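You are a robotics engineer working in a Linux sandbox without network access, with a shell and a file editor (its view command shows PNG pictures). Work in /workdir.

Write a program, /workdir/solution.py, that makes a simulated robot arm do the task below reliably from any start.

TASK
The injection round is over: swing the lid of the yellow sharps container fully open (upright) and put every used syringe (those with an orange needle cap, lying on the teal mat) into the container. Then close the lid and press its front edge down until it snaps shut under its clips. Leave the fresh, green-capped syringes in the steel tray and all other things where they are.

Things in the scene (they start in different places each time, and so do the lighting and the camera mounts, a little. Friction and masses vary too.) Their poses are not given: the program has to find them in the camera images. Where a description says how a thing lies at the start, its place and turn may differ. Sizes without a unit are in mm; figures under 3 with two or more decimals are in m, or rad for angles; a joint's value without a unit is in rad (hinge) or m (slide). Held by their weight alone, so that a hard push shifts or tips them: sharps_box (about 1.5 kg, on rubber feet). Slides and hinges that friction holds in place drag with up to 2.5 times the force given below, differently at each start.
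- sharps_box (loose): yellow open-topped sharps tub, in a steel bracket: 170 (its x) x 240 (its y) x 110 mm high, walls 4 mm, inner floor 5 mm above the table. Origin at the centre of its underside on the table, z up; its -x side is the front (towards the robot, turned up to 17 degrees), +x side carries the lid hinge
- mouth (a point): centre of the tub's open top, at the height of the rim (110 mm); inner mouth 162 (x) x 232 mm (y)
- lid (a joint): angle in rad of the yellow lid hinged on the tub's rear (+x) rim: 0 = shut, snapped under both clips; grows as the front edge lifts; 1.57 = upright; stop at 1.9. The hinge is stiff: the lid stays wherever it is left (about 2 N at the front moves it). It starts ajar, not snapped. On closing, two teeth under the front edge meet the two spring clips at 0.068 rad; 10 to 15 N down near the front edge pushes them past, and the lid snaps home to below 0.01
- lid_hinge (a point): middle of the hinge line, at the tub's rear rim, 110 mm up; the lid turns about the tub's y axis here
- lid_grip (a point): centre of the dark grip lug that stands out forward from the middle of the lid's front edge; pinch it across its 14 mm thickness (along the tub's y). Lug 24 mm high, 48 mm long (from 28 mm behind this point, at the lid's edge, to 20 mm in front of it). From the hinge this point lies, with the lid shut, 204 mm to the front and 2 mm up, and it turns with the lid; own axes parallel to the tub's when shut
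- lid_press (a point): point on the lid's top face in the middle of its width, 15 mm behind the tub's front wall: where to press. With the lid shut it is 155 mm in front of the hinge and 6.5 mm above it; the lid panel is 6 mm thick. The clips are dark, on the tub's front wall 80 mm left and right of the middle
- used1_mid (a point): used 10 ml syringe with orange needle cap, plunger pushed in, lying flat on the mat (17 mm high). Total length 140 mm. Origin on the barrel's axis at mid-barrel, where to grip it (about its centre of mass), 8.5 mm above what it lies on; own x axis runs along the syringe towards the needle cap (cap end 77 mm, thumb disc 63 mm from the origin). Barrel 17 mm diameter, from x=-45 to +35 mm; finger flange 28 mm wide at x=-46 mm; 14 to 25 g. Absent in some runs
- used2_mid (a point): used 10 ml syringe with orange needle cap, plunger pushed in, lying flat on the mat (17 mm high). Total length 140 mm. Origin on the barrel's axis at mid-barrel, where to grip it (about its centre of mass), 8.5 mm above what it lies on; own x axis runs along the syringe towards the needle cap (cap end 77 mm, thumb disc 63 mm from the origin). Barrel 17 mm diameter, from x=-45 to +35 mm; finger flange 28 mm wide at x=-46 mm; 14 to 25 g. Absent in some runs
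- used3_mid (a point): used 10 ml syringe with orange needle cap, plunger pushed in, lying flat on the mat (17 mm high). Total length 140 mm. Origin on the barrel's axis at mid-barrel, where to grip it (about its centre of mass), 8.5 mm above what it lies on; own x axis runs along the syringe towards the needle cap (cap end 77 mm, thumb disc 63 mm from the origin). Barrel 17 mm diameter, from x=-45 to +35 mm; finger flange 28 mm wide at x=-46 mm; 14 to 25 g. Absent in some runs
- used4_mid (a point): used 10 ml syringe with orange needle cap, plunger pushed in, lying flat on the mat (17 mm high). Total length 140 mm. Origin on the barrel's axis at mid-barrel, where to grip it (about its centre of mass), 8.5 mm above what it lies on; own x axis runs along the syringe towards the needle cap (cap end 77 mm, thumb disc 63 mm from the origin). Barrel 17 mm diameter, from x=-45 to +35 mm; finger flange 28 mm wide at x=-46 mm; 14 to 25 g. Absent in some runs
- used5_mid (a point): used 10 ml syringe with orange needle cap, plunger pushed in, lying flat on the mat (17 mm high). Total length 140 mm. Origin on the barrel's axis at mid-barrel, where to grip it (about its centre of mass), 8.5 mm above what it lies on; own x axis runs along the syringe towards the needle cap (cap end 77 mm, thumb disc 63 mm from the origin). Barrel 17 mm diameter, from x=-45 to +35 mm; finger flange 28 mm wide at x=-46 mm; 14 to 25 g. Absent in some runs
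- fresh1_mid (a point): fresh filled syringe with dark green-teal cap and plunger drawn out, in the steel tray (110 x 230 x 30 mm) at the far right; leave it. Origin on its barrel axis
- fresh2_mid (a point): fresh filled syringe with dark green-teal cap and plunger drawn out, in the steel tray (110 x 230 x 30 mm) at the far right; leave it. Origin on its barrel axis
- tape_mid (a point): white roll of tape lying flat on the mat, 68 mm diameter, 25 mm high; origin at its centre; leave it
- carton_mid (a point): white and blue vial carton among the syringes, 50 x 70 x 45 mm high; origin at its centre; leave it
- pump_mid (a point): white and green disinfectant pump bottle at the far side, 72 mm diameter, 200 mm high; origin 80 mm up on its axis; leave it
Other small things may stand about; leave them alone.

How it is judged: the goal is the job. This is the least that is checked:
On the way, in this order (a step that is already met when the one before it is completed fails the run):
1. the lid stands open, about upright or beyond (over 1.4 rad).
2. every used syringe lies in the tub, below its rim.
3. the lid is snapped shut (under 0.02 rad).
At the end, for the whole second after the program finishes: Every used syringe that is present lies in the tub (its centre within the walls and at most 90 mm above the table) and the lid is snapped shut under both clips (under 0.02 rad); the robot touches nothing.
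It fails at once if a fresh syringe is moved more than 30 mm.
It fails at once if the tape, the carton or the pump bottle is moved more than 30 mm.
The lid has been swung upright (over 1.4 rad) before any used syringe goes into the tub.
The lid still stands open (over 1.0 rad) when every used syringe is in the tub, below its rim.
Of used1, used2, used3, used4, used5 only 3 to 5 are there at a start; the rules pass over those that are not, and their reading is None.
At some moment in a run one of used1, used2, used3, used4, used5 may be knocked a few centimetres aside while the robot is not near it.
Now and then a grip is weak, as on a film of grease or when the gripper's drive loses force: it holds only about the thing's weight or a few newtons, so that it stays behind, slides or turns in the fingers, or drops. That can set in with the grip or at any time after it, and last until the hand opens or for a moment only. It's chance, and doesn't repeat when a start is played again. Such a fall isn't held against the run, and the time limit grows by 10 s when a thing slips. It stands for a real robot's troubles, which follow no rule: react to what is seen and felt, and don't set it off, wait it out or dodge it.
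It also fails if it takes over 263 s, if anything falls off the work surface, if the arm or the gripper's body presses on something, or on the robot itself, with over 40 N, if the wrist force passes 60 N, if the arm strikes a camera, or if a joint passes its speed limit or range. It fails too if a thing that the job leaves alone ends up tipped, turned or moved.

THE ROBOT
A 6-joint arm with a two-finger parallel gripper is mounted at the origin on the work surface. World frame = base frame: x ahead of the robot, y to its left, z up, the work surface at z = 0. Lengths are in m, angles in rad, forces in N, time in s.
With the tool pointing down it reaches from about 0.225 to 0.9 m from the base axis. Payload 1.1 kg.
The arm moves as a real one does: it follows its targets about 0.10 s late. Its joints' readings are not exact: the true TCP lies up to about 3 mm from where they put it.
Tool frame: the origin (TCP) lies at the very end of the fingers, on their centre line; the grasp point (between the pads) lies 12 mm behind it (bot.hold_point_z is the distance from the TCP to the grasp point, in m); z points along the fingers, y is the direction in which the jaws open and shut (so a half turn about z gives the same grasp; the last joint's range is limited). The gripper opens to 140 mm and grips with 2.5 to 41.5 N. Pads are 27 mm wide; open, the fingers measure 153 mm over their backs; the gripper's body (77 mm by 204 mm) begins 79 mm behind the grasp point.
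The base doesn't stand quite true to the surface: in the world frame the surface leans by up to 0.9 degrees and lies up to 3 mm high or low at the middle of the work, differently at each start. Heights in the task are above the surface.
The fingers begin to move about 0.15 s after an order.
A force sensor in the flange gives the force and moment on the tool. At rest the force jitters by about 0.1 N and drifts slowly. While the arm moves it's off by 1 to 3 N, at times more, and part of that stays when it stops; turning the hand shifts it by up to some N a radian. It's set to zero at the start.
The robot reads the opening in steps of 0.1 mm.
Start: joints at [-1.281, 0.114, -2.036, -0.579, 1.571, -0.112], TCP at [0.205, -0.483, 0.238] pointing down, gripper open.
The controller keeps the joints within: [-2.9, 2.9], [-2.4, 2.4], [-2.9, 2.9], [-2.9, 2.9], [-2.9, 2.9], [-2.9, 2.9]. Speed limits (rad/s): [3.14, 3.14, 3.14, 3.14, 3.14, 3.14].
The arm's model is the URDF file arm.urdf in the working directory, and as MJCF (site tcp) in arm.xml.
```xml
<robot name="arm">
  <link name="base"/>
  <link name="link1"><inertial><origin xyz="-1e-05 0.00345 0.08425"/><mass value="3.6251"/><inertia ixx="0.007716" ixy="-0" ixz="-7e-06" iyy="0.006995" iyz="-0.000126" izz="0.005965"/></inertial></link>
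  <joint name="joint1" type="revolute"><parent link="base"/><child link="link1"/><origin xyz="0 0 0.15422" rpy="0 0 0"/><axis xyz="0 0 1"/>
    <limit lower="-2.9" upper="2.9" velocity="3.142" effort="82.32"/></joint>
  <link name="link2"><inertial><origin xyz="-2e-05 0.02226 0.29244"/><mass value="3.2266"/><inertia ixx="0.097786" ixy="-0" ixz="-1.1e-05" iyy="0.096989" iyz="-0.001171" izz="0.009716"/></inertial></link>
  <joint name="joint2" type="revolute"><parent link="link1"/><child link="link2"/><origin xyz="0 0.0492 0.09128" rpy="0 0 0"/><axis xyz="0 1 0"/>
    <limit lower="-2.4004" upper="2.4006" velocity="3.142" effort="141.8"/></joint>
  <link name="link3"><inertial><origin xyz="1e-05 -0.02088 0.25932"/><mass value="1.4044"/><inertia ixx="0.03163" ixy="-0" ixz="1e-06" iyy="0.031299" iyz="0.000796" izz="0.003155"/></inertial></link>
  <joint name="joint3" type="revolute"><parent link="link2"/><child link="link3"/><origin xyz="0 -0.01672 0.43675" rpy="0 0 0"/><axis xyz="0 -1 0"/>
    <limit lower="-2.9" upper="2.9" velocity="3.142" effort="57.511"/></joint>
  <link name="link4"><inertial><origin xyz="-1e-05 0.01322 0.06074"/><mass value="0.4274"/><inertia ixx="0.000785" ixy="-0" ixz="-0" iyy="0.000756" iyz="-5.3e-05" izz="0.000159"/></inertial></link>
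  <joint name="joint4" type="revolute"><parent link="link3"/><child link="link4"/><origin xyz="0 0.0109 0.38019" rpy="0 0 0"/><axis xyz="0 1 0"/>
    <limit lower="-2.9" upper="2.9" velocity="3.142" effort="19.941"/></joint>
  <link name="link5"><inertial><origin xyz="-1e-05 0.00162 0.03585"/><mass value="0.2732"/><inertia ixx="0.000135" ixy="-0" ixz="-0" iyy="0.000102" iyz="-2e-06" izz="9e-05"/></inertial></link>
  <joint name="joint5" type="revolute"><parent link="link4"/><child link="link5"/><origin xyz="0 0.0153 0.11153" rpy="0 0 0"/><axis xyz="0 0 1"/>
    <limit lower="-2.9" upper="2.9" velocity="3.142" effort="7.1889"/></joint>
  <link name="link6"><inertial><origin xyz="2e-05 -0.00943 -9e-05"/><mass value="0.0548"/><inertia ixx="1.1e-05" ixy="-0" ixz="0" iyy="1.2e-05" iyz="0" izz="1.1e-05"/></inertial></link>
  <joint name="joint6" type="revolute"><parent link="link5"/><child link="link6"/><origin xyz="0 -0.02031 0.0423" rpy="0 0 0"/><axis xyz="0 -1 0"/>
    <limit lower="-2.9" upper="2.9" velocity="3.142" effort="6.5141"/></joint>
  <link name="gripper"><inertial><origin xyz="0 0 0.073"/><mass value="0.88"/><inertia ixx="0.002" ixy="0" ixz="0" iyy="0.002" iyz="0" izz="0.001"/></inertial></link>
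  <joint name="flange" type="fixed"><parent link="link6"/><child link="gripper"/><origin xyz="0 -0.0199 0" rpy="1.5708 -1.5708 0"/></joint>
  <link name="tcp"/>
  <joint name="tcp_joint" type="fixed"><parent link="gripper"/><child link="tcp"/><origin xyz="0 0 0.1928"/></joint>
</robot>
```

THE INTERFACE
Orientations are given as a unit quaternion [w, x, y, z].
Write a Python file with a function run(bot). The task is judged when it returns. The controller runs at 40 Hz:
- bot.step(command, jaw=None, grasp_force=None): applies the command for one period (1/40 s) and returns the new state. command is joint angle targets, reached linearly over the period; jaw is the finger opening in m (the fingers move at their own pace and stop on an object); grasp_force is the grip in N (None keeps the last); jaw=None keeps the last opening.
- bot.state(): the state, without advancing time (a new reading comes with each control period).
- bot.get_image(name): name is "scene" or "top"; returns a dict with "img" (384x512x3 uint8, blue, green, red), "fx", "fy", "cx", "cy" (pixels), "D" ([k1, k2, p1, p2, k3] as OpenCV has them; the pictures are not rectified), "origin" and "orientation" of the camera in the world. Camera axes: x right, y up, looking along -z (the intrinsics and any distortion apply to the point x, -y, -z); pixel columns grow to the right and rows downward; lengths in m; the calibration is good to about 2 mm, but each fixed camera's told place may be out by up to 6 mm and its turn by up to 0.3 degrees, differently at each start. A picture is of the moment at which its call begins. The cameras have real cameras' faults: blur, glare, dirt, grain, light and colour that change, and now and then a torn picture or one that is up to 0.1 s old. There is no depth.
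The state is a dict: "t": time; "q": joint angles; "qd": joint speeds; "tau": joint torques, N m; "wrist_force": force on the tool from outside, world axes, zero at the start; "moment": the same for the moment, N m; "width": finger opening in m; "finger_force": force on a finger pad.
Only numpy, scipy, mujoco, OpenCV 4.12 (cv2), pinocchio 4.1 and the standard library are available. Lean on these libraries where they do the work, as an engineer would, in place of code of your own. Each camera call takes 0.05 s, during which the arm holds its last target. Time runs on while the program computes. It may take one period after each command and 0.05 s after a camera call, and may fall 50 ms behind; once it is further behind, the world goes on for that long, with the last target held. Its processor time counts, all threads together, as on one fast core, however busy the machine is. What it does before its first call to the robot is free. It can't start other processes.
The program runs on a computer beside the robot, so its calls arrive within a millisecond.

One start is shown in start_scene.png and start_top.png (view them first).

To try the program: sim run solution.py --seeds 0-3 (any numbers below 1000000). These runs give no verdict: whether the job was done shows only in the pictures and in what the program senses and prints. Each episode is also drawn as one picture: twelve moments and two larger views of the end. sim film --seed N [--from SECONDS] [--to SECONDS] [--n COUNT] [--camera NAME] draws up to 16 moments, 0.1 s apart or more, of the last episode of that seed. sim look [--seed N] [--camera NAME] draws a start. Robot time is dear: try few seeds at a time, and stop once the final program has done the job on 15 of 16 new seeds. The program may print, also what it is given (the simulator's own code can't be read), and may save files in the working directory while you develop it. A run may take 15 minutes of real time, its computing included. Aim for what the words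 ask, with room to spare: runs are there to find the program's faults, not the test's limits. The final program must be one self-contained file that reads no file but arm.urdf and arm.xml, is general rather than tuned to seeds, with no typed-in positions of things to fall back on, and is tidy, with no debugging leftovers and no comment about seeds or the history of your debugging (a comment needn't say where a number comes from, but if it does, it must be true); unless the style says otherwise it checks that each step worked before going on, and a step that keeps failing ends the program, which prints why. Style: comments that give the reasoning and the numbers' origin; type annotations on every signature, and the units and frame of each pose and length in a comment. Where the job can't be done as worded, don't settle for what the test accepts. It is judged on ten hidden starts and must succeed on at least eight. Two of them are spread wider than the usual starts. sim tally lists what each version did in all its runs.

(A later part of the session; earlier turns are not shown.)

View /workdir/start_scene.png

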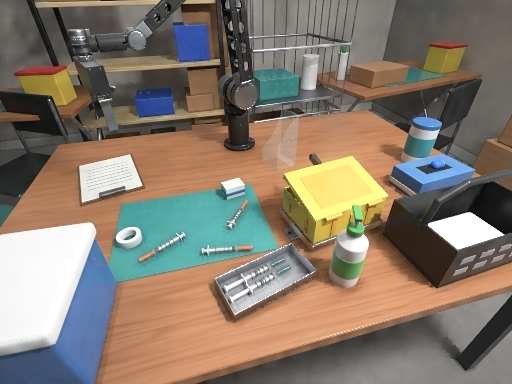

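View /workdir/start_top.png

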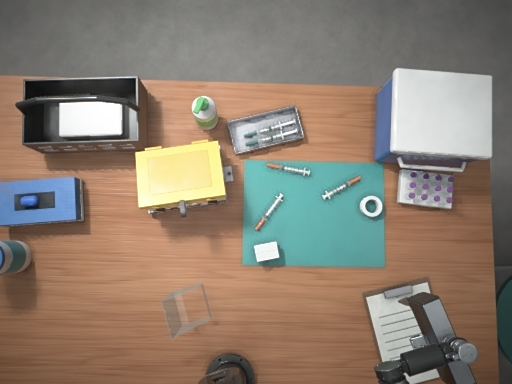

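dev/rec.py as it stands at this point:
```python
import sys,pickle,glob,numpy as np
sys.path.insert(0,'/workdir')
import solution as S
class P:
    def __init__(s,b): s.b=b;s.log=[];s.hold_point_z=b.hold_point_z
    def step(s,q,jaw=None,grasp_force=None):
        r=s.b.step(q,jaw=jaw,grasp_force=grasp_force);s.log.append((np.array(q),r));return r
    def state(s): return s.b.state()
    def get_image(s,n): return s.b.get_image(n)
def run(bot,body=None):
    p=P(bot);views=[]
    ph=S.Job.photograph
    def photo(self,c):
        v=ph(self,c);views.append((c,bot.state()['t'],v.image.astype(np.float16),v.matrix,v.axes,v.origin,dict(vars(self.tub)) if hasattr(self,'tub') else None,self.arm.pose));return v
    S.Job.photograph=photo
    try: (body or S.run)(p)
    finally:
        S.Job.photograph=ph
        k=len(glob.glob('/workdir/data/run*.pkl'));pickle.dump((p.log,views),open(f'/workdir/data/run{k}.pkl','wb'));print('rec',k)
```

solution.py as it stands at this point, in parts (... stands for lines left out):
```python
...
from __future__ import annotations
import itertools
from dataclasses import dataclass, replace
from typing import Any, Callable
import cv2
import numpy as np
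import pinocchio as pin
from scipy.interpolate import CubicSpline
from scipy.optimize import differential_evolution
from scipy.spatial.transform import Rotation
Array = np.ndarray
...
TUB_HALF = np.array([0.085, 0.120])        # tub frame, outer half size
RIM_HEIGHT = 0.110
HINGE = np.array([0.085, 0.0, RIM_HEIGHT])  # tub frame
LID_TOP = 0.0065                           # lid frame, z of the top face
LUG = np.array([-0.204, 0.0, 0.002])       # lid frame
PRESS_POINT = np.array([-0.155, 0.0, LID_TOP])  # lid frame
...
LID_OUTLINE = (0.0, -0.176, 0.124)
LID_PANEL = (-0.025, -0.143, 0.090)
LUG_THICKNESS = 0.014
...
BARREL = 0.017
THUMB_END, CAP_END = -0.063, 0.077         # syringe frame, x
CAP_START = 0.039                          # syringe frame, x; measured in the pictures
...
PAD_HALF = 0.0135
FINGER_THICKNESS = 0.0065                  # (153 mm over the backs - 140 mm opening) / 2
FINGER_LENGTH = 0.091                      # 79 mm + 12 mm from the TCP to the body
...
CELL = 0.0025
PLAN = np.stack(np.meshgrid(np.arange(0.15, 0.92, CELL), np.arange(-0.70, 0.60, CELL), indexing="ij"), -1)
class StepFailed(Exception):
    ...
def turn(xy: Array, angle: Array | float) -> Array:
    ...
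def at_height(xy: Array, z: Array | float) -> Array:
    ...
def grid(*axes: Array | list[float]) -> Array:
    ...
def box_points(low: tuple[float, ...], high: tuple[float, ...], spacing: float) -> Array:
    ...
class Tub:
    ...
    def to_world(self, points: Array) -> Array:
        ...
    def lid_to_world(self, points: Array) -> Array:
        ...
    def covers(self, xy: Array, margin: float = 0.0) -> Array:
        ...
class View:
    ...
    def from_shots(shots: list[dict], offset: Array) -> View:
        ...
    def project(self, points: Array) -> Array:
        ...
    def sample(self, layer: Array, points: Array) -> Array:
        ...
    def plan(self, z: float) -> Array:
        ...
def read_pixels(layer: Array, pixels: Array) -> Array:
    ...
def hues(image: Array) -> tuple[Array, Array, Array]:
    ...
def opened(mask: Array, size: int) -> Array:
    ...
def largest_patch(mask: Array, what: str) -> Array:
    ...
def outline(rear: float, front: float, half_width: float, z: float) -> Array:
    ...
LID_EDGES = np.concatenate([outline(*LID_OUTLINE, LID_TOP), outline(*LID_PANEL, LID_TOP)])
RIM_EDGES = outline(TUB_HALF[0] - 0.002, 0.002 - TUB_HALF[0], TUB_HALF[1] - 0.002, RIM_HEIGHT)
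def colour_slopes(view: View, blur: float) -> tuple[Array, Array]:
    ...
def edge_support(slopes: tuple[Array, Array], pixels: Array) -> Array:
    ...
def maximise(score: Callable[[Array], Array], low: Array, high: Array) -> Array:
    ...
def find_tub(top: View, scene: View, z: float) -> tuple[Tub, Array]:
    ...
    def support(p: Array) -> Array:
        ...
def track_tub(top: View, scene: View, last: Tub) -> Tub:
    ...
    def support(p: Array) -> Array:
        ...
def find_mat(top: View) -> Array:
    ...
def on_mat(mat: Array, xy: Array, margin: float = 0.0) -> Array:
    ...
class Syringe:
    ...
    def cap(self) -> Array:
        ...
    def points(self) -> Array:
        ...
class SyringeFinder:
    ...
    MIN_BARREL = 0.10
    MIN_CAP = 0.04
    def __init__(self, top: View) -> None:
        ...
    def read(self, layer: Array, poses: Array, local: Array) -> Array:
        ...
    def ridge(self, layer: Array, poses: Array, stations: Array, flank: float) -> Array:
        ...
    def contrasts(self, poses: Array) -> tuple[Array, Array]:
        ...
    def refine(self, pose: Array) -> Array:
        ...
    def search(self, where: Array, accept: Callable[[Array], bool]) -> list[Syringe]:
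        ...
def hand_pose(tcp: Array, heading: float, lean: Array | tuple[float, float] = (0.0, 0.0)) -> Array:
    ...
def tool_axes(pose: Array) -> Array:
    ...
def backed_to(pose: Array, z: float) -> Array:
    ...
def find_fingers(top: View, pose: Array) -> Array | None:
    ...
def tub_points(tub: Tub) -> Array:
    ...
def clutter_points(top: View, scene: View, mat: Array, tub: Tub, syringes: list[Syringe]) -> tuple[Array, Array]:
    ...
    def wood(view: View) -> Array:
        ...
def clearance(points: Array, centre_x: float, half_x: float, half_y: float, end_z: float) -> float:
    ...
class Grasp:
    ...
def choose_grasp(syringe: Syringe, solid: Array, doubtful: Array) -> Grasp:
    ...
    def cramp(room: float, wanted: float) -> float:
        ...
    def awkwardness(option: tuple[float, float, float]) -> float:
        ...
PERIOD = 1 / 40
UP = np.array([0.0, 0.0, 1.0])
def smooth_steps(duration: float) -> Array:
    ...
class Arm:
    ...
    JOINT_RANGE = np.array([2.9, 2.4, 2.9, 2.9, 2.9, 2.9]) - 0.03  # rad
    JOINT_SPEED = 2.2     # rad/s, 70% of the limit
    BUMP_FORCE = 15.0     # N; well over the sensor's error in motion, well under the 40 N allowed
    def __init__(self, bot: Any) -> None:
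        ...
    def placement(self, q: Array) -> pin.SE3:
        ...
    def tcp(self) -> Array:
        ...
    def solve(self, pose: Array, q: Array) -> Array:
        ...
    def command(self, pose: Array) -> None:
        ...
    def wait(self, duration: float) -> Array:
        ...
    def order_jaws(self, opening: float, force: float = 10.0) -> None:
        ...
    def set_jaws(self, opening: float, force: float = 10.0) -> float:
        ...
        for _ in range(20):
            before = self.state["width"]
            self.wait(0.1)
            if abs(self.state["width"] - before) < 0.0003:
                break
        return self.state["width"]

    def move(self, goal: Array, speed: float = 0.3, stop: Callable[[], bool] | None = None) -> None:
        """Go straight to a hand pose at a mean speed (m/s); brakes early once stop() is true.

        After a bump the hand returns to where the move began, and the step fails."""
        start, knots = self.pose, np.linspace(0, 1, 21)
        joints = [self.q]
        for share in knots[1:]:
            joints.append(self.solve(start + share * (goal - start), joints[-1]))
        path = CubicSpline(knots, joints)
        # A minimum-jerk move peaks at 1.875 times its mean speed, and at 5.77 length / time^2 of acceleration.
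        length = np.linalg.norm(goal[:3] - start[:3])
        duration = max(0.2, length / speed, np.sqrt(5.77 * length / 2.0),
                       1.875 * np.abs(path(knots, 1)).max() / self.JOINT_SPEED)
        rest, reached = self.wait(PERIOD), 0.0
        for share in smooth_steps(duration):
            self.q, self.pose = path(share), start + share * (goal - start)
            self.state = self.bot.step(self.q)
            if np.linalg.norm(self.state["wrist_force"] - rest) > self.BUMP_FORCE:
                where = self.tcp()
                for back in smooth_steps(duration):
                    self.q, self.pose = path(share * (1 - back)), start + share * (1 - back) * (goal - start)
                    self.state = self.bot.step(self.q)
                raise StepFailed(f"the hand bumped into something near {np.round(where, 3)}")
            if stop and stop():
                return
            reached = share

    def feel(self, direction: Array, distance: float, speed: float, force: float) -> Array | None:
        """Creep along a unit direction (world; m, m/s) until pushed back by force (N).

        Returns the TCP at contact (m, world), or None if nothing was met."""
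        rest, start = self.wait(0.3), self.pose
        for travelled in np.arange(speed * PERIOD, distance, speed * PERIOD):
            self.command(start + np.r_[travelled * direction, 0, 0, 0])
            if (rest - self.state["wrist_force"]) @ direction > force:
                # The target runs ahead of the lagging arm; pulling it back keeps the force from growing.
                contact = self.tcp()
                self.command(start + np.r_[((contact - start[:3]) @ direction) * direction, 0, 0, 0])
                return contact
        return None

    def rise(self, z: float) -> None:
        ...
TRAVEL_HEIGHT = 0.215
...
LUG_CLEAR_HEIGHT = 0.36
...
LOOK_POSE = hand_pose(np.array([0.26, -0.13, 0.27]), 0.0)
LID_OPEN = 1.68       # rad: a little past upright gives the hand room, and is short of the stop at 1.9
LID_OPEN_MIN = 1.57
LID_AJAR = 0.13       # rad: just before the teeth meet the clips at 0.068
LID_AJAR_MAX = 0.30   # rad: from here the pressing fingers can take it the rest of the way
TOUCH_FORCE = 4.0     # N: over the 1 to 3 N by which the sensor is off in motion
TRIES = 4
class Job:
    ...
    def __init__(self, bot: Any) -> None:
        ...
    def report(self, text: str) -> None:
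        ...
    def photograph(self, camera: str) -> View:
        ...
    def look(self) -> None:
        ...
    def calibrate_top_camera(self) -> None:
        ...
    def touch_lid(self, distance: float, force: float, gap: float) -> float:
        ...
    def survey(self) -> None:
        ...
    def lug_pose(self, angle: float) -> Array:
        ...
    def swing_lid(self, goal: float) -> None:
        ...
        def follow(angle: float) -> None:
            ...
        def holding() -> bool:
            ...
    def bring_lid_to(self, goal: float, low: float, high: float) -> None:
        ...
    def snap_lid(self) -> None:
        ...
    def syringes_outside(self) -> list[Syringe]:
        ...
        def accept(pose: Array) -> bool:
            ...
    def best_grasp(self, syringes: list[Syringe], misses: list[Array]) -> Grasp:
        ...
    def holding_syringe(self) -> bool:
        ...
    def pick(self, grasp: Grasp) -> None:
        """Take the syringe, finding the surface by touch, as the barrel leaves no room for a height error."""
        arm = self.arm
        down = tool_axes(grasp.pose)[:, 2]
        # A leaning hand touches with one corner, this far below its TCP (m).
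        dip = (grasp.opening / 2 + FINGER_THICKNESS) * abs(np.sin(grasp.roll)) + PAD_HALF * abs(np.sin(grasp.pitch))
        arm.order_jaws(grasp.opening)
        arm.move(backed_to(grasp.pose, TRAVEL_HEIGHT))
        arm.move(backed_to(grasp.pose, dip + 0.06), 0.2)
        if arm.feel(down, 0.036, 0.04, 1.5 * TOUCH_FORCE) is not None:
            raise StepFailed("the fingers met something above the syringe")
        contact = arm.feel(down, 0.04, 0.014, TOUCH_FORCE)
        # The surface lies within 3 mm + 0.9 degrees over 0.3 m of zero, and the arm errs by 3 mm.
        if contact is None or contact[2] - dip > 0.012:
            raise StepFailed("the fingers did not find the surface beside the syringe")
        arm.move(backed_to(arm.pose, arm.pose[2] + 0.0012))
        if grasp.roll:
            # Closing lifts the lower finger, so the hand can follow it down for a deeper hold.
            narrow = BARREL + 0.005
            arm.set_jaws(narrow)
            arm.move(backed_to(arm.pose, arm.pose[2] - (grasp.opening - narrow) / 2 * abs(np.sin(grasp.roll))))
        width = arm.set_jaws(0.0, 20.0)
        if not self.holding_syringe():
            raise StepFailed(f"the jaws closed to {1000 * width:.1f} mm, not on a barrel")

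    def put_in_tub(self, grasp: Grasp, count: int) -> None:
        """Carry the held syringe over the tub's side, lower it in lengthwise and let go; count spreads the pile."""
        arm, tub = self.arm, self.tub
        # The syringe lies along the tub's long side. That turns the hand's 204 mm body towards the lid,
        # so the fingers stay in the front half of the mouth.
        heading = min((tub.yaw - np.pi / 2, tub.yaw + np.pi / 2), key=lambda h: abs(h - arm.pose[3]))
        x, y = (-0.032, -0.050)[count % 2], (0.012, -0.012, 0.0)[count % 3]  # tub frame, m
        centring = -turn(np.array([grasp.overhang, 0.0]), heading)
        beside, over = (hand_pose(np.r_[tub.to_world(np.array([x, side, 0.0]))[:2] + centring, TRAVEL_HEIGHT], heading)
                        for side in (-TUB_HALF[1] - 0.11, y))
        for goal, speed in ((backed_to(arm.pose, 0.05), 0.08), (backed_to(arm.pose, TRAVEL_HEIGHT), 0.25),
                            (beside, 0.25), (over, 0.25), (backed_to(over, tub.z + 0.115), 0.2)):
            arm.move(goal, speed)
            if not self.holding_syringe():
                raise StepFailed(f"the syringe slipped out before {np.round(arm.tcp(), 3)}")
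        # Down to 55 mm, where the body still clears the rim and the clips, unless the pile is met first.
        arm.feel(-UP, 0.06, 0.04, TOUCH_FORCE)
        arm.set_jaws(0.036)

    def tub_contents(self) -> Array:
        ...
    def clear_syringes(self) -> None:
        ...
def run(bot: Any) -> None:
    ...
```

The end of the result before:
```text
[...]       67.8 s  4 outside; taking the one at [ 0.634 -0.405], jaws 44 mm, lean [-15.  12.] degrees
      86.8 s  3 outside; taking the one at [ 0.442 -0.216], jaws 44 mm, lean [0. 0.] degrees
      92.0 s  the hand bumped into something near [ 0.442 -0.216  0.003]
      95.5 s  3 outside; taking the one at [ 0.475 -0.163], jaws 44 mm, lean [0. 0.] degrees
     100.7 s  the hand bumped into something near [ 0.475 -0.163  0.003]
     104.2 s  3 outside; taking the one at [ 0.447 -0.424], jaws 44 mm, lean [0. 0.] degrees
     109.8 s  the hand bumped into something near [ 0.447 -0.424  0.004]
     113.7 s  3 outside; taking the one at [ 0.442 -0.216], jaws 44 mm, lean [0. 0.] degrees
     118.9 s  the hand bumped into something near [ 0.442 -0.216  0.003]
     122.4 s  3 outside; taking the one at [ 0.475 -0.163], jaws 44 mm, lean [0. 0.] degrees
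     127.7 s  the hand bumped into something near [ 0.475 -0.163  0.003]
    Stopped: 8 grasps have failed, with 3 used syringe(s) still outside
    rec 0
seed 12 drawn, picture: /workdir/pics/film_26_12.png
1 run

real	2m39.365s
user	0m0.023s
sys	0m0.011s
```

```bash
cd /workdir; cat > dev/tr.py <<'E'
import sys,pickle,numpy as np
sys.path.insert(0,'/workdir')
import pinocchio as pin
m=pin.buildModelFromUrdf('/workdir/arm.urdf');dt=m.createData();F=m.getFrameId('tcp')
def fk(q):
    pin.framesForwardKinematics(m,dt,np.array(q));return dt.oMf[F].translation.copy()
log,views=pickle.load(open(f'/workdir/data/run{sys.argv[1]}.pkl','rb'))
a,b,n=float(sys.argv[2]),float(sys.argv[3]),int(sys.argv[4])
np.set_printoptions(suppress=True,precision=1,floatmode='fixed')
for q,s in [x for x in log if a<=x[1]['t']<=b][::n]:
    print(f"{s['t']:.2f}",fk(q)*1e3,(fk(s['q'])-fk(q))*1e3,s['wrist_force'],s['moment']*10,f"{s['width']*1e3:.1f} {s['finger_force']:.1f}")
E
python3 dev/tr.py 0 7.5 8.6 2; echo;python3 dev/tr.py 0 11.5 19.5 8; echo; python3 dev/tr.py 0 27.3 28.1 1
```

View /workdir/pics/film_26_12.png

```text
7.51 [607.3 202.7 133.8] [0.1 0.1 1.3] [ 0.1 -1.1  0.8] [ 0.6 -0.3 -0.2] 0.5 0.0
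7.56 [607.3 202.7 133.2] [0.1 0.1 1.2] [ 0.0 -0.9  0.1] [ 0.6 -0.3 -0.2] 0.5 0.0
7.61 [607.3 202.7 132.6] [0.0 0.1 1.2] [-0.0 -0.7  0.7] [ 0.6 -0.1 -0.2] 0.5 0.0
7.66 [607.3 202.7 132.0] [0.0 0.1 1.2] [ 0.0 -0.9  0.7] [ 0.7 -0.2  0.1] 0.5 0.0
7.71 [607.3 202.7 131.4] [-0.0  0.1  1.1] [-0.2 -0.7  0.8] [ 0.6 -0.3 -0.0] 0.5 0.0
7.76 [607.3 202.7 130.8] [-0.0  0.1  1.1] [-0.2 -0.6  0.5] [ 0.6 -0.2  0.0] 0.5 0.0
7.81 [607.3 202.7 130.2] [-0.0  0.1  1.1] [-0.2 -0.3  0.6] [ 0.5 -0.3 -0.1] 0.5 0.0
7.86 [607.3 202.7 129.6] [-0.0  0.1  1.1] [-0.0 -0.9  0.7] [ 0.7 -0.3 -0.1] 0.5 0.0
7.91 [607.3 202.7 129.0] [-0.0  0.1  1.1] [-0.1 -1.1  0.9] [ 0.6 -0.2 -0.2] 0.5 0.0
7.96 [607.3 202.7 128.4] [-0.0  0.1  1.1] [-0.5 -0.7  0.4] [ 0.6 -0.2 -0.1] 0.5 0.0
8.01 [607.3 202.7 127.8] [-0.0  0.1  1.1] [ 0.3 -0.8  1.1] [ 0.7 -0.2 -0.2] 0.5 0.0
8.06 [607.3 202.7 127.2] [-0.0  0.1  1.1] [-0.4 -1.0  1.2] [ 0.8 -0.4 -0.0] 0.5 0.0
8.11 [607.3 202.7 126.6] [-0.0  0.1  1.1] [-0.2 -0.6  0.5] [ 0.5 -0.2 -0.1] 0.5 0.0
8.16 [607.3 202.7 126.0] [-0.0  0.1  1.1] [-0.4 -0.4  0.4] [ 0.5 -0.3 -0.1] 0.5 0.0
8.21 [607.3 202.7 125.4] [-0.0  0.1  1.1] [ 0.0 -0.3  0.0] [ 0.2 -0.1 -0.2] 0.5 0.0
8.26 [607.3 202.7 124.8] [-0.0  0.1  1.1] [-0.0 -0.5  0.4] [ 0.5 -0.2 -0.2] 0.5 0.0
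8.31 [607.3 202.7 124.2] [-0.0  0.1  1.1] [-0.3 -0.8  0.7] [ 0.5 -0.3  0.1] 0.5 0.0
8.36 [607.3 202.7 123.6] [-0.0  0.0  1.1] [-0.8 -0.8  0.2] [ 0.4 -0.5  0.2] 0.5 0.0
8.41 [607.3 202.7 123.0] [ 0.0 -0.0  1.1] [-0.0 -0.8  0.6] [ 0.5 -0.1 -0.1] 0.5 0.0
8.46 [607.3 202.7 122.4] [ 0.0 -0.1  1.1] [-0.1 -0.7  0.1] [ 0.3 -0.2 -0.1] 0.5 0.0
8.51 [607.3 202.7 121.8] [ 0.0 -0.1  1.1] [ 0.6  0.1 -0.0] [ 0.3  0.1 -0.1] 0.5 0.0
8.56 [607.3 202.7 121.2] [ 0.2 -0.0  1.3] [-1.9 -0.6  3.7] [-0.7  3.7  0.1] 0.5 1.5

11.50 [433.8 236.8 150.4] [ 1.0  0.4 15.2] [ 0.0 -0.8  0.9] [ 0.6 -0.2 -0.2] 60.0 0.0
11.70 [433.8 236.8 137.9] [-0.3 -0.1  3.3] [-0.8  0.1 -0.1] [ 0.4 -0.4  0.1] 60.0 0.0
11.90 [433.8 236.8 137.8] [0.3 0.1 0.6] [ 0.0 -0.3  0.7] [ 0.5 -0.3  0.0] 60.0 0.0
12.10 [433.8 236.8 137.8] [0.3 0.2 0.6] [-0.3 -0.8  0.9] [ 0.3 -0.1 -0.1] 60.0 0.0
12.30 [433.8 236.8 137.8] [0.2 0.0 0.5] [-0.1 -0.3  0.2] [ 0.4 -0.2 -0.2] 41.5 0.0
12.50 [433.6 236.3 137.8] [ 0.2 -0.4 -0.1] [ 1.4 -1.4 -1.1] [-3.0 -3.7 -1.1] 14.1 5.0
12.70 [433.8 236.2 137.8] [ 0.1 -0.3 -0.1] [ 0.9 -2.1 -0.8] [-4.6 -3.4 -1.1] 14.1 5.0
12.90 [433.8 236.2 137.8] [ 0.0 -0.3 -0.1] [ 0.5 -2.2 -0.5] [-5.6 -3.2 -1.0] 14.1 5.0
13.10 [433.8 236.1 137.8] [ 0.0 -0.2 -0.1] [-0.1 -2.2  0.2] [-7.3 -1.6 -3.2] 14.0 20.0
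13.30 [433.8 236.0 137.8] [ 0.0 -0.0 -0.1] [ 0.1 -2.2  0.1] [-8.1 -2.0 -3.1] 14.0 20.0
13.50 [433.8 235.8 137.8] [ 0.1  0.1 -0.1] [-1.0 -2.4  0.6] [-7.8 -0.6 -3.0] 14.0 20.0
13.70 [433.8 235.6 138.1] [ 0.1  0.2 -0.4] [-0.8 -2.0  0.8] [-6.7 -1.3 -3.1] 14.0 20.0
13.90 [434.4 235.5 139.6] [-0.8  0.1 -1.6] [ 2.2 -0.2 -2.1] [-2.7 -6.9 -2.8] 14.0 20.0
14.10 [435.8 235.2 143.2] [-2.0  0.2 -3.0] [ 2.4  0.6 -4.1] [ 0.4 -2.0 -3.2] 13.9 20.0
14.30 [437.6 234.9 149.5] [-2.7  0.3 -4.6] [-1.6  0.5 -4.0] [ 0.2  4.9 -2.9] 13.9 20.0
14.50 [440.2 234.4 158.7] [-2.8  0.4 -5.5] [-4.7 -0.1 -3.6] [ 0.3  9.6 -3.0] 14.0 20.0
14.70 [444.0 233.7 170.8] [-2.6  0.4 -6.2] [-3.9 -0.4 -3.8] [-0.6 10.2 -3.2] 13.9 20.0
14.90 [450.0 232.5 185.2] [-2.9  0.4 -6.7] [-3.4 -0.8 -3.8] [-1.4  7.6 -2.8] 13.9 20.0
15.10 [458.6 230.8 201.4] [-3.6  0.6 -7.2] [-0.5 -0.9 -5.7] [-1.7  3.1 -2.7] 13.9 20.0
15.30 [470.4 228.5 218.3] [-5.3  0.8 -7.7] [-0.4 -1.0 -5.1] [-0.9  3.0 -3.0] 13.9 20.0
15.50 [484.8 225.7 235.2] [-7.0  1.2 -8.0] [-2.6  0.0 -4.5] [-2.6  6.0 -2.8] 13.9 20.0
15.70 [502.3 222.3 250.8] [-8.3  1.4 -6.4] [-3.4 -2.7 -3.5] [-3.5  7.9 -2.9] 13.9 20.0
15.90 [521.4 218.3 264.9] [-9.3  1.6 -5.7] [-2.4 -0.8 -4.9] [-3.0  6.1 -2.6] 13.9 20.0
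16.10 [541.8 214.2 276.4] [-9.9  1.7 -4.5] [-3.3 -2.2 -3.3] [-2.9  7.4 -2.5] 13.9 20.0
16.30 [562.7 210.0 285.2] [-10.0   1.8  -3.2] [-3.0 -1.5 -3.6] [-3.0  8.4 -2.8] 13.9 20.0
16.50 [582.9 205.9 290.9] [-9.6  1.7 -1.7] [-3.4 -1.7 -3.1] [-3.8  9.2 -2.5] 13.9 20.0
16.70 [601.5 202.2 294.5] [-8.2  1.7 -0.8] [-3.9 -2.5 -1.4] [-4.3  9.7 -1.8] 13.9 20.0
16.90 [617.8 198.7 296.4] [-7.1  1.6 -0.3] [-4.0 -1.4 -0.8] [-3.6  9.8 -1.5] 13.9 20.0
17.10 [631.4 195.8 296.8] [-5.9  1.4  0.1] [-4.1 -1.0 -2.0] [-3.1  9.6 -1.4] 13.9 20.0
17.30 [641.9 193.7 296.3] [-4.4  1.1  0.5] [-4.6 -1.0 -1.6] [-2.2  9.2 -1.1] 13.9 20.0
17.50 [649.4 192.2 295.7] [-3.1  0.8  0.5] [-4.2 -1.4 -1.0] [-2.2  9.5 -1.4] 13.9 20.0
17.70 [654.0 191.3 295.2] [-1.9  0.5  0.4] [-4.2 -1.6 -0.0] [-1.7  9.0 -1.1] 13.9 20.0
17.90 [656.3 190.8 294.8] [-0.8  0.3  0.4] [-4.3 -0.9 -0.4] [-1.7  8.9 -1.0] 13.9 20.0
18.10 [656.9 190.7 294.7] [-0.2  0.2  0.2] [-4.5 -0.2  0.0] [-1.7  9.2 -0.9] 13.9 20.0
18.30 [657.0 190.7 294.7] [0.0 0.1 0.2] [-4.3 -0.3  0.2] [-1.6  9.2 -1.0] 13.9 20.0
18.50 [657.0 190.7 294.7] [0.1 0.1 0.2] [-3.8 -0.0 -0.7] [-0.7  5.4 -0.4] 14.0 10.0
18.70 [657.0 190.7 294.7] [ 0.7 -0.1  0.9] [-0.1 -0.7  0.2] [ 0.4  0.0 -0.2] 37.7 0.0
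18.90 [657.0 190.7 294.7] [ 0.8 -0.1  0.9] [-0.3 -0.5  0.1] [ 0.5 -0.1 -0.1] 49.8 0.0
19.10 [656.9 190.7 295.5] [ 0.7 -0.1  0.0] [-0.2 -0.4  0.5] [ 0.3 -0.2 -0.1] 50.0 0.0
19.30 [656.9 190.7 331.0] [ -1.2  -0.5 -24.0] [-0.2 -0.6 -0.6] [ 0.3 -0.3 -0.1] 50.0 0.0
19.50 [656.9 190.7 344.7] [ 1.1 -0.0 -1.2] [-0.5 -0.6  1.1] [ 0.1 -0.2  0.2] 50.0 0.0

27.31 [ 441.9 -216.3    5.1] [-0.1  0.0  1.3] [ 0.1 -0.3  0.1] [ 0.2 -0.2  0.0] 44.0 0.0
27.33 [ 441.9 -216.3    4.7] [-0.1  0.0  1.3] [-0.1 -0.4 -0.1] [ 0.4 -0.0 -0.1] 44.0 0.0
27.36 [ 441.9 -216.3    4.4] [-0.1  0.0  1.3] [0.1 0.0 0.1] [ 0.2 -0.1 -0.0] 44.0 0.0
27.38 [ 441.9 -216.3    4.0] [-0.1  0.1  1.2] [ 0.3 -0.2  0.4] [ 0.4 -0.1  0.0] 44.0 0.0
27.41 [ 441.9 -216.3    3.7] [-0.1  0.1  1.2] [-0.1 -0.1  0.5] [ 0.4 -0.3  0.1] 44.0 0.0
27.43 [ 441.9 -216.3    3.3] [-0.1  0.1  1.2] [-0.2 -0.6  0.4] [ 0.4 -0.4  0.0] 44.0 0.0
27.46 [ 441.9 -216.3    3.0] [-0.1  0.1  1.2] [-0.4  0.0  0.3] [ 0.4 -0.2 -0.0] 44.0 0.0
27.48 [ 441.9 -216.3    2.6] [-0.1  0.1  1.2] [-0.1  0.0  0.5] [ 0.3 -0.1  0.0] 44.0 0.0
27.51 [ 441.9 -216.3    2.3] [-0.1  0.1  1.2] [-0.3 -0.2  0.5] [ 0.3 -0.3 -0.0] 44.0 0.0
27.53 [ 441.9 -216.3    1.9] [-0.1  0.1  1.2] [-0.7 -0.1  0.5] [ 0.3 -0.4  0.0] 44.0 0.0
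27.56 [ 441.9 -216.3    1.6] [-0.1  0.0  1.3] [-4.2  2.9  9.6] [ 5.4  8.4 -1.4] 44.0 4.7
27.58 [ 441.9 -216.3    2.9] [-0.1  0.0 -0.1] [-8.7  6.1 18.2] [10.1 17.4 -2.6] 43.9 9.0
27.61 [ 441.9 -216.3    2.9] [-0.1  0.0 -0.1] [-6.9  4.5 15.5] [ 7.3 13.8 -2.1] 43.9 7.5
27.63 [ 441.9 -216.3    2.9] [-0.1  0.1 -0.1] [-6.1  3.6 13.3] [ 5.4 11.3 -1.6] 43.9 6.4
27.66 [ 441.9 -216.3    3.0] [-0.1  0.1 -0.2] [-5.0  2.9 10.1] [ 4.6  9.5 -1.3] 43.9 4.9
27.68 [ 441.9 -216.3    3.2] [-0.1  0.0 -0.3] [-4.9  2.4  8.1] [ 4.2  8.1 -1.2] 43.9 3.8
27.71 [ 441.9 -216.3    3.5] [-0.1  0.0 -0.6] [-4.1  1.6  6.8] [ 3.7  6.8 -1.0] 43.9 3.2
27.73 [ 441.9 -216.3    3.8] [-0.1  0.1 -0.8] [-2.9  0.7  5.5] [ 2.3  4.3 -0.5] 43.9 2.4
27.76 [ 441.9 -216.3    4.0] [-0.2  0.1 -1.0] [-1.7 -0.0  2.9] [ 0.5  1.0 -0.0] 44.0 1.2
27.78 [ 441.9 -216.3    4.1] [-0.2  0.1 -1.1] [-0.3 -0.5  0.9] [-0.4 -1.2  0.2] 44.0 0.3
27.81 [ 441.9 -216.3    4.1] [-0.3  0.2 -1.0] [-0.7 -0.5  0.7] [ 0.1 -0.6  0.1] 44.0 0.1
27.83 [ 441.9 -216.3    3.9] [-0.4  0.3 -0.9] [-0.7 -0.2  0.6] [ 0.1 -0.5  0.1] 44.0 0.0
27.86 [ 441.9 -216.3    3.7] [-0.5  0.3 -0.7] [-0.4 -0.3 -0.1] [ 0.4 -0.3  0.1] 44.0 0.0
27.88 [ 441.9 -216.3    3.5] [-0.5  0.4 -0.4] [-0.6 -0.4  0.3] [ 0.2 -0.2  0.1] 44.0 0.0
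27.91 [ 441.9 -216.3    3.2] [-0.5  0.4 -0.1] [-0.5 -0.4  0.3] [ 0.3 -0.4  0.0] 44.0 0.0
27.93 [ 441.9 -216.3    3.0] [-0.5  0.4  0.1] [-0.3 -0.0  0.2] [ 0.2 -0.3  0.0] 44.0 0.0
27.96 [ 441.9 -216.3    2.9] [-0.5  0.4  0.2] [-0.6 -0.5  0.4] [ 0.4 -0.4  0.0] 44.0 0.0
27.98 [ 441.9 -216.3    2.9] [-0.5  0.4  0.2] [-0.8 -0.2  0.3] [ 0.3 -0.3  0.1] 44.0 0.0
28.01 [ 441.9 -216.3    2.9] [-0.5  0.4  0.2] [-0.1 -0.3  0.3] [-0.0 -0.5  0.0] 44.0 0.1
28.03 [ 441.9 -216.3    2.9] [-0.5  0.4  0.1] [-0.6 -0.2  1.3] [ 0.3  0.1 -0.0] 44.0 0.6
28.06 [ 441.9 -216.3    2.9] [-0.5  0.4  0.1] [-1.0  0.1  2.3] [ 1.4  1.9 -0.4] 44.0 1.0
28.08 [ 441.9 -216.3    2.9] [-0.4  0.4  0.1] [-1.7  0.3  2.9] [ 1.7  2.4 -0.4] 44.0 1.2
```

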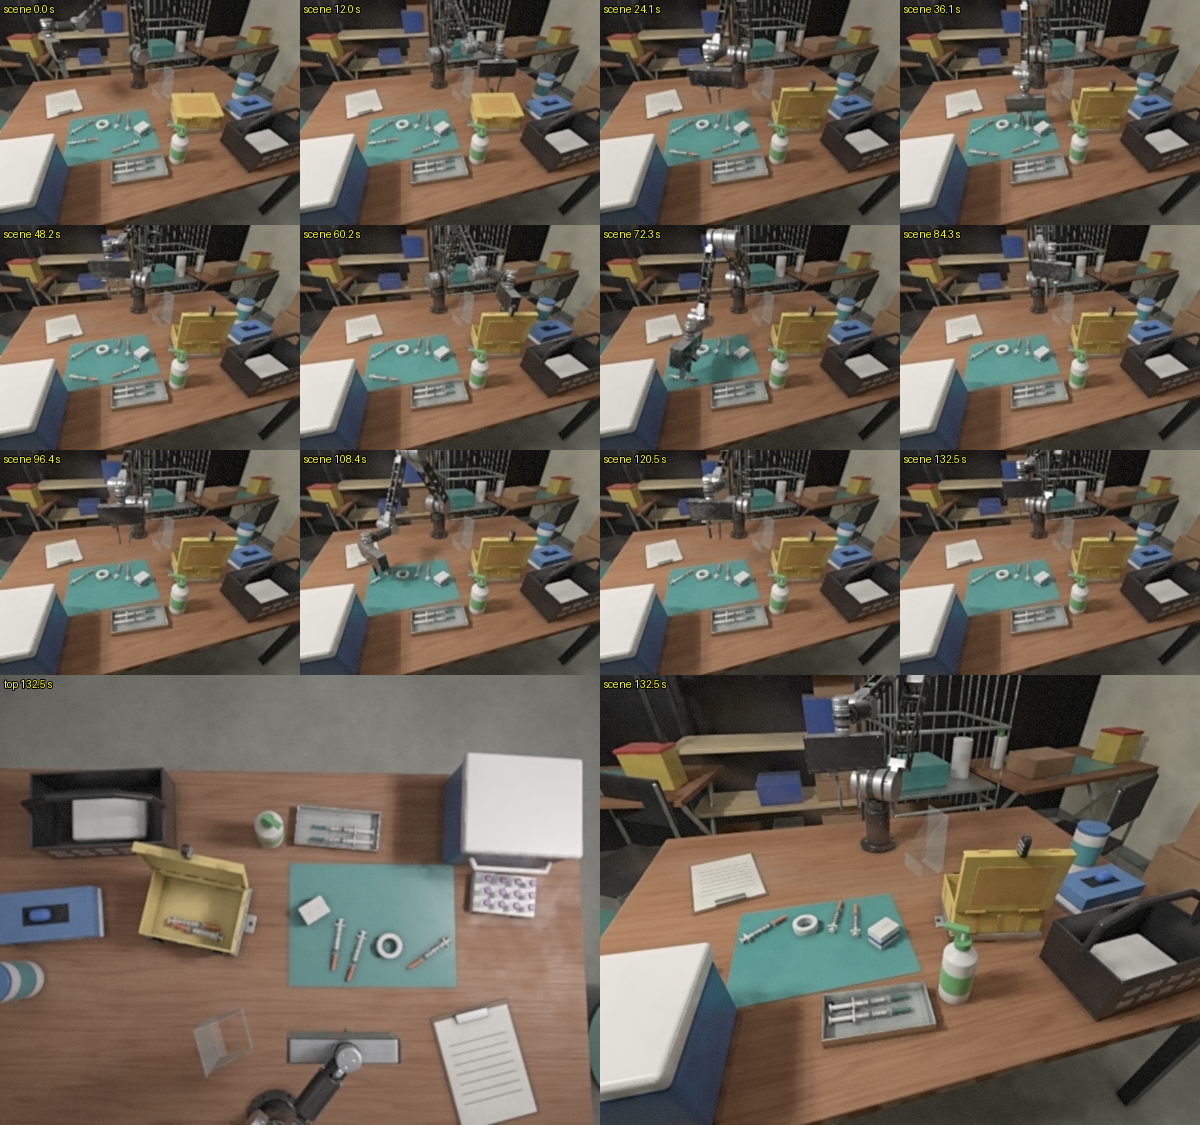

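```bash
cd /workdir; python3 - <<'E'
s=open('solution.py').read()
def rep(a,b):
    global s
    assert s.count(a)==1,a
    s=s.replace(a,b)
rep('''speed: float = 0.3, stop: Callable[[], bool] | None = None) -> None:
        """Go straight to a hand pose at a mean speed (m/s); brakes early once stop() is true.
''','''speed: float = 0.3) -> None:
        """Go straight to a hand pose at a mean speed (m/s).
''')
rep("rest, reached = self.wait(PERIOD), 0.0","rest = self.wait(PERIOD)")
rep('''            if stop and stop():
                return
            reached = share
''','')
rep('''        Returns the TCP at contact (m, world), or None if nothing was met."""''','''        Returns the TCP at contact (m, world), with the hand 1.2 mm back from it, or None if nothing was met."""''')
rep('''                # The target runs ahead of the lagging arm; pulling it back keeps the force from growing.
                contact = self.tcp()
                self.command(start + np.r_[((contact - start[:3]) @ direction) * direction, 0, 0, 0])
''','''                # The target runs ahead of the lagging arm, and the contact was measured at about 25 N/mm,
                # so the target is pulled back at once.
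                contact = self.tcp()
                self.command(start + np.r_[((contact - start[:3]) @ direction - 0.0012) * direction, 0, 0, 0])
                self.wait(0.3)
''')
rep("        arm.move(backed_to(arm.pose, arm.pose[2] + 0.0012))\n","")
rep("0.036, 0.04, 1.5","0.036, 0.025, 1.5")
rep("arm.feel(-UP, 0.06, 0.04,","arm.feel(-UP, 0.06, 0.03,")
open('solution.py','w').write(s)
E
sed -i "s#k=len(glob.glob('/workdir/data/run\*.pkl'))#k=int(abs(views[0][5][1])*1e6)#" dev/rec.py
time sim run dev/rec.py --seeds 9-11
```

```text
seed 9: ran (98.18 s, 2.76 s of it while the program computed)
  peaks (forces smoothed over 0.04 s; joint_speed as a share of its limit): {'wrist_N': 33.55, 'joint_speed': 0.68}
  printed:
       4.3 s  top camera corrected by [-1. -4.] mm
       9.7 s  tub at [ 0.582  0.168 -0.007] m, turned 0.16 rad, lid at 0.36 rad
      22.5 s  lid seen at 1.71 rad
      22.8 s  3 outside; taking the one at [ 0.438 -0.1  ], jaws 44 mm, lean [0. 0.] degrees
      40.3 s  2 outside; taking the one at [ 0.448 -0.279], jaws 44 mm, lean [0. 0.] degrees
      57.7 s  1 outside; taking the one at [ 0.58  -0.252], jaws 44 mm, lean [0. 0.] degrees
      75.3 s  3 syringes put in the tub, none left outside
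      88.7 s  lid seen at 0.11 rad
      96.2 s  pressed with 26 N; the front edge stands 4.9 mm above shut
      96.8 s  done: the lid is snapped shut
    rec 37787
seed 10: ran (117.65 s, 3.92 s of it while the program computed)
  peaks (forces smoothed over 0.04 s; joint_speed as a share of its limit): {'wrist_N': 31.48, 'joint_speed': 0.67}
  printed:
       4.2 s  top camera corrected by [6. 4.] mm
       9.4 s  tub at [ 0.573  0.12  -0.002] m, turned -0.21 rad, lid at 0.29 rad
      22.2 s  lid seen at 1.67 rad
      22.6 s  4 outside; taking the one at [ 0.536 -0.246], jaws 44 mm, lean [0. 0.] degrees
      40.7 s  3 outside; taking the one at [ 0.472 -0.209], jaws 44 mm, lean [0. 0.] degrees
      58.3 s  2 outside; taking the one at [ 0.61  -0.212], jaws 44 mm, lean [0. 0.] degrees
      76.7 s  1 outside; taking the one at [ 0.558 -0.064], jaws 44 mm, lean [-27.   0.] degrees
      94.4 s  4 syringes put in the tub, none left outside
     107.5 s  lid seen at 0.15 rad
     115.7 s  pressed with 26 N; the front edge stands 4.4 mm above shut
     116.2 s  done: the lid is snapped shut
    rec 62095
seed 11: ran (110.89 s, 3.22 s of it while the program computed)
  peaks (forces smoothed over 0.04 s; joint_speed as a share of its limit): {'wrist_N': 32.1, 'joint_speed': 0.67}
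  printed:
       4.2 s  top camera corrected by [17.  1.] mm
       9.5 s  tub at [ 0.578  0.134 -0.005] m, turned -0.28 rad, lid at 0.13 rad
      22.8 s  lid seen at 1.76 rad
      23.1 s  3 outside; taking the one at [ 0.548 -0.252], jaws 44 mm, lean [0. 0.] degrees
      29.8 s  the jaws closed to 0.5 mm, not on a barrel
      33.7 s  3 outside; taking the one at [ 0.603 -0.233], jaws 44 mm, lean [0. 0.] degrees
      52.2 s  2 outside; taking the one at [ 0.569 -0.336], jaws 44 mm, lean [8. 0.] degrees
      69.8 s  1 outside; taking the one at [ 0.627 -0.058], jaws 44 mm, lean [-8. 12.] degrees
      87.2 s  3 syringes put in the tub, none left outside
     100.8 s  lid seen at 0.10 rad
     109.0 s  pressed with 26 N; the front edge stands 0.4 mm above shut
     109.5 s  done: the lid is snapped shut
    rec 45819
seed 9 drawn, picture: /workdir/pics/film_29_9.png
seed 10 drawn, picture: /workdir/pics/film_29_10.png
seed 11 drawn, picture: /workdir/pics/film_29_11.png
3 run

real	2m22.973s
user	0m0.025s
sys	0m0.012s
```

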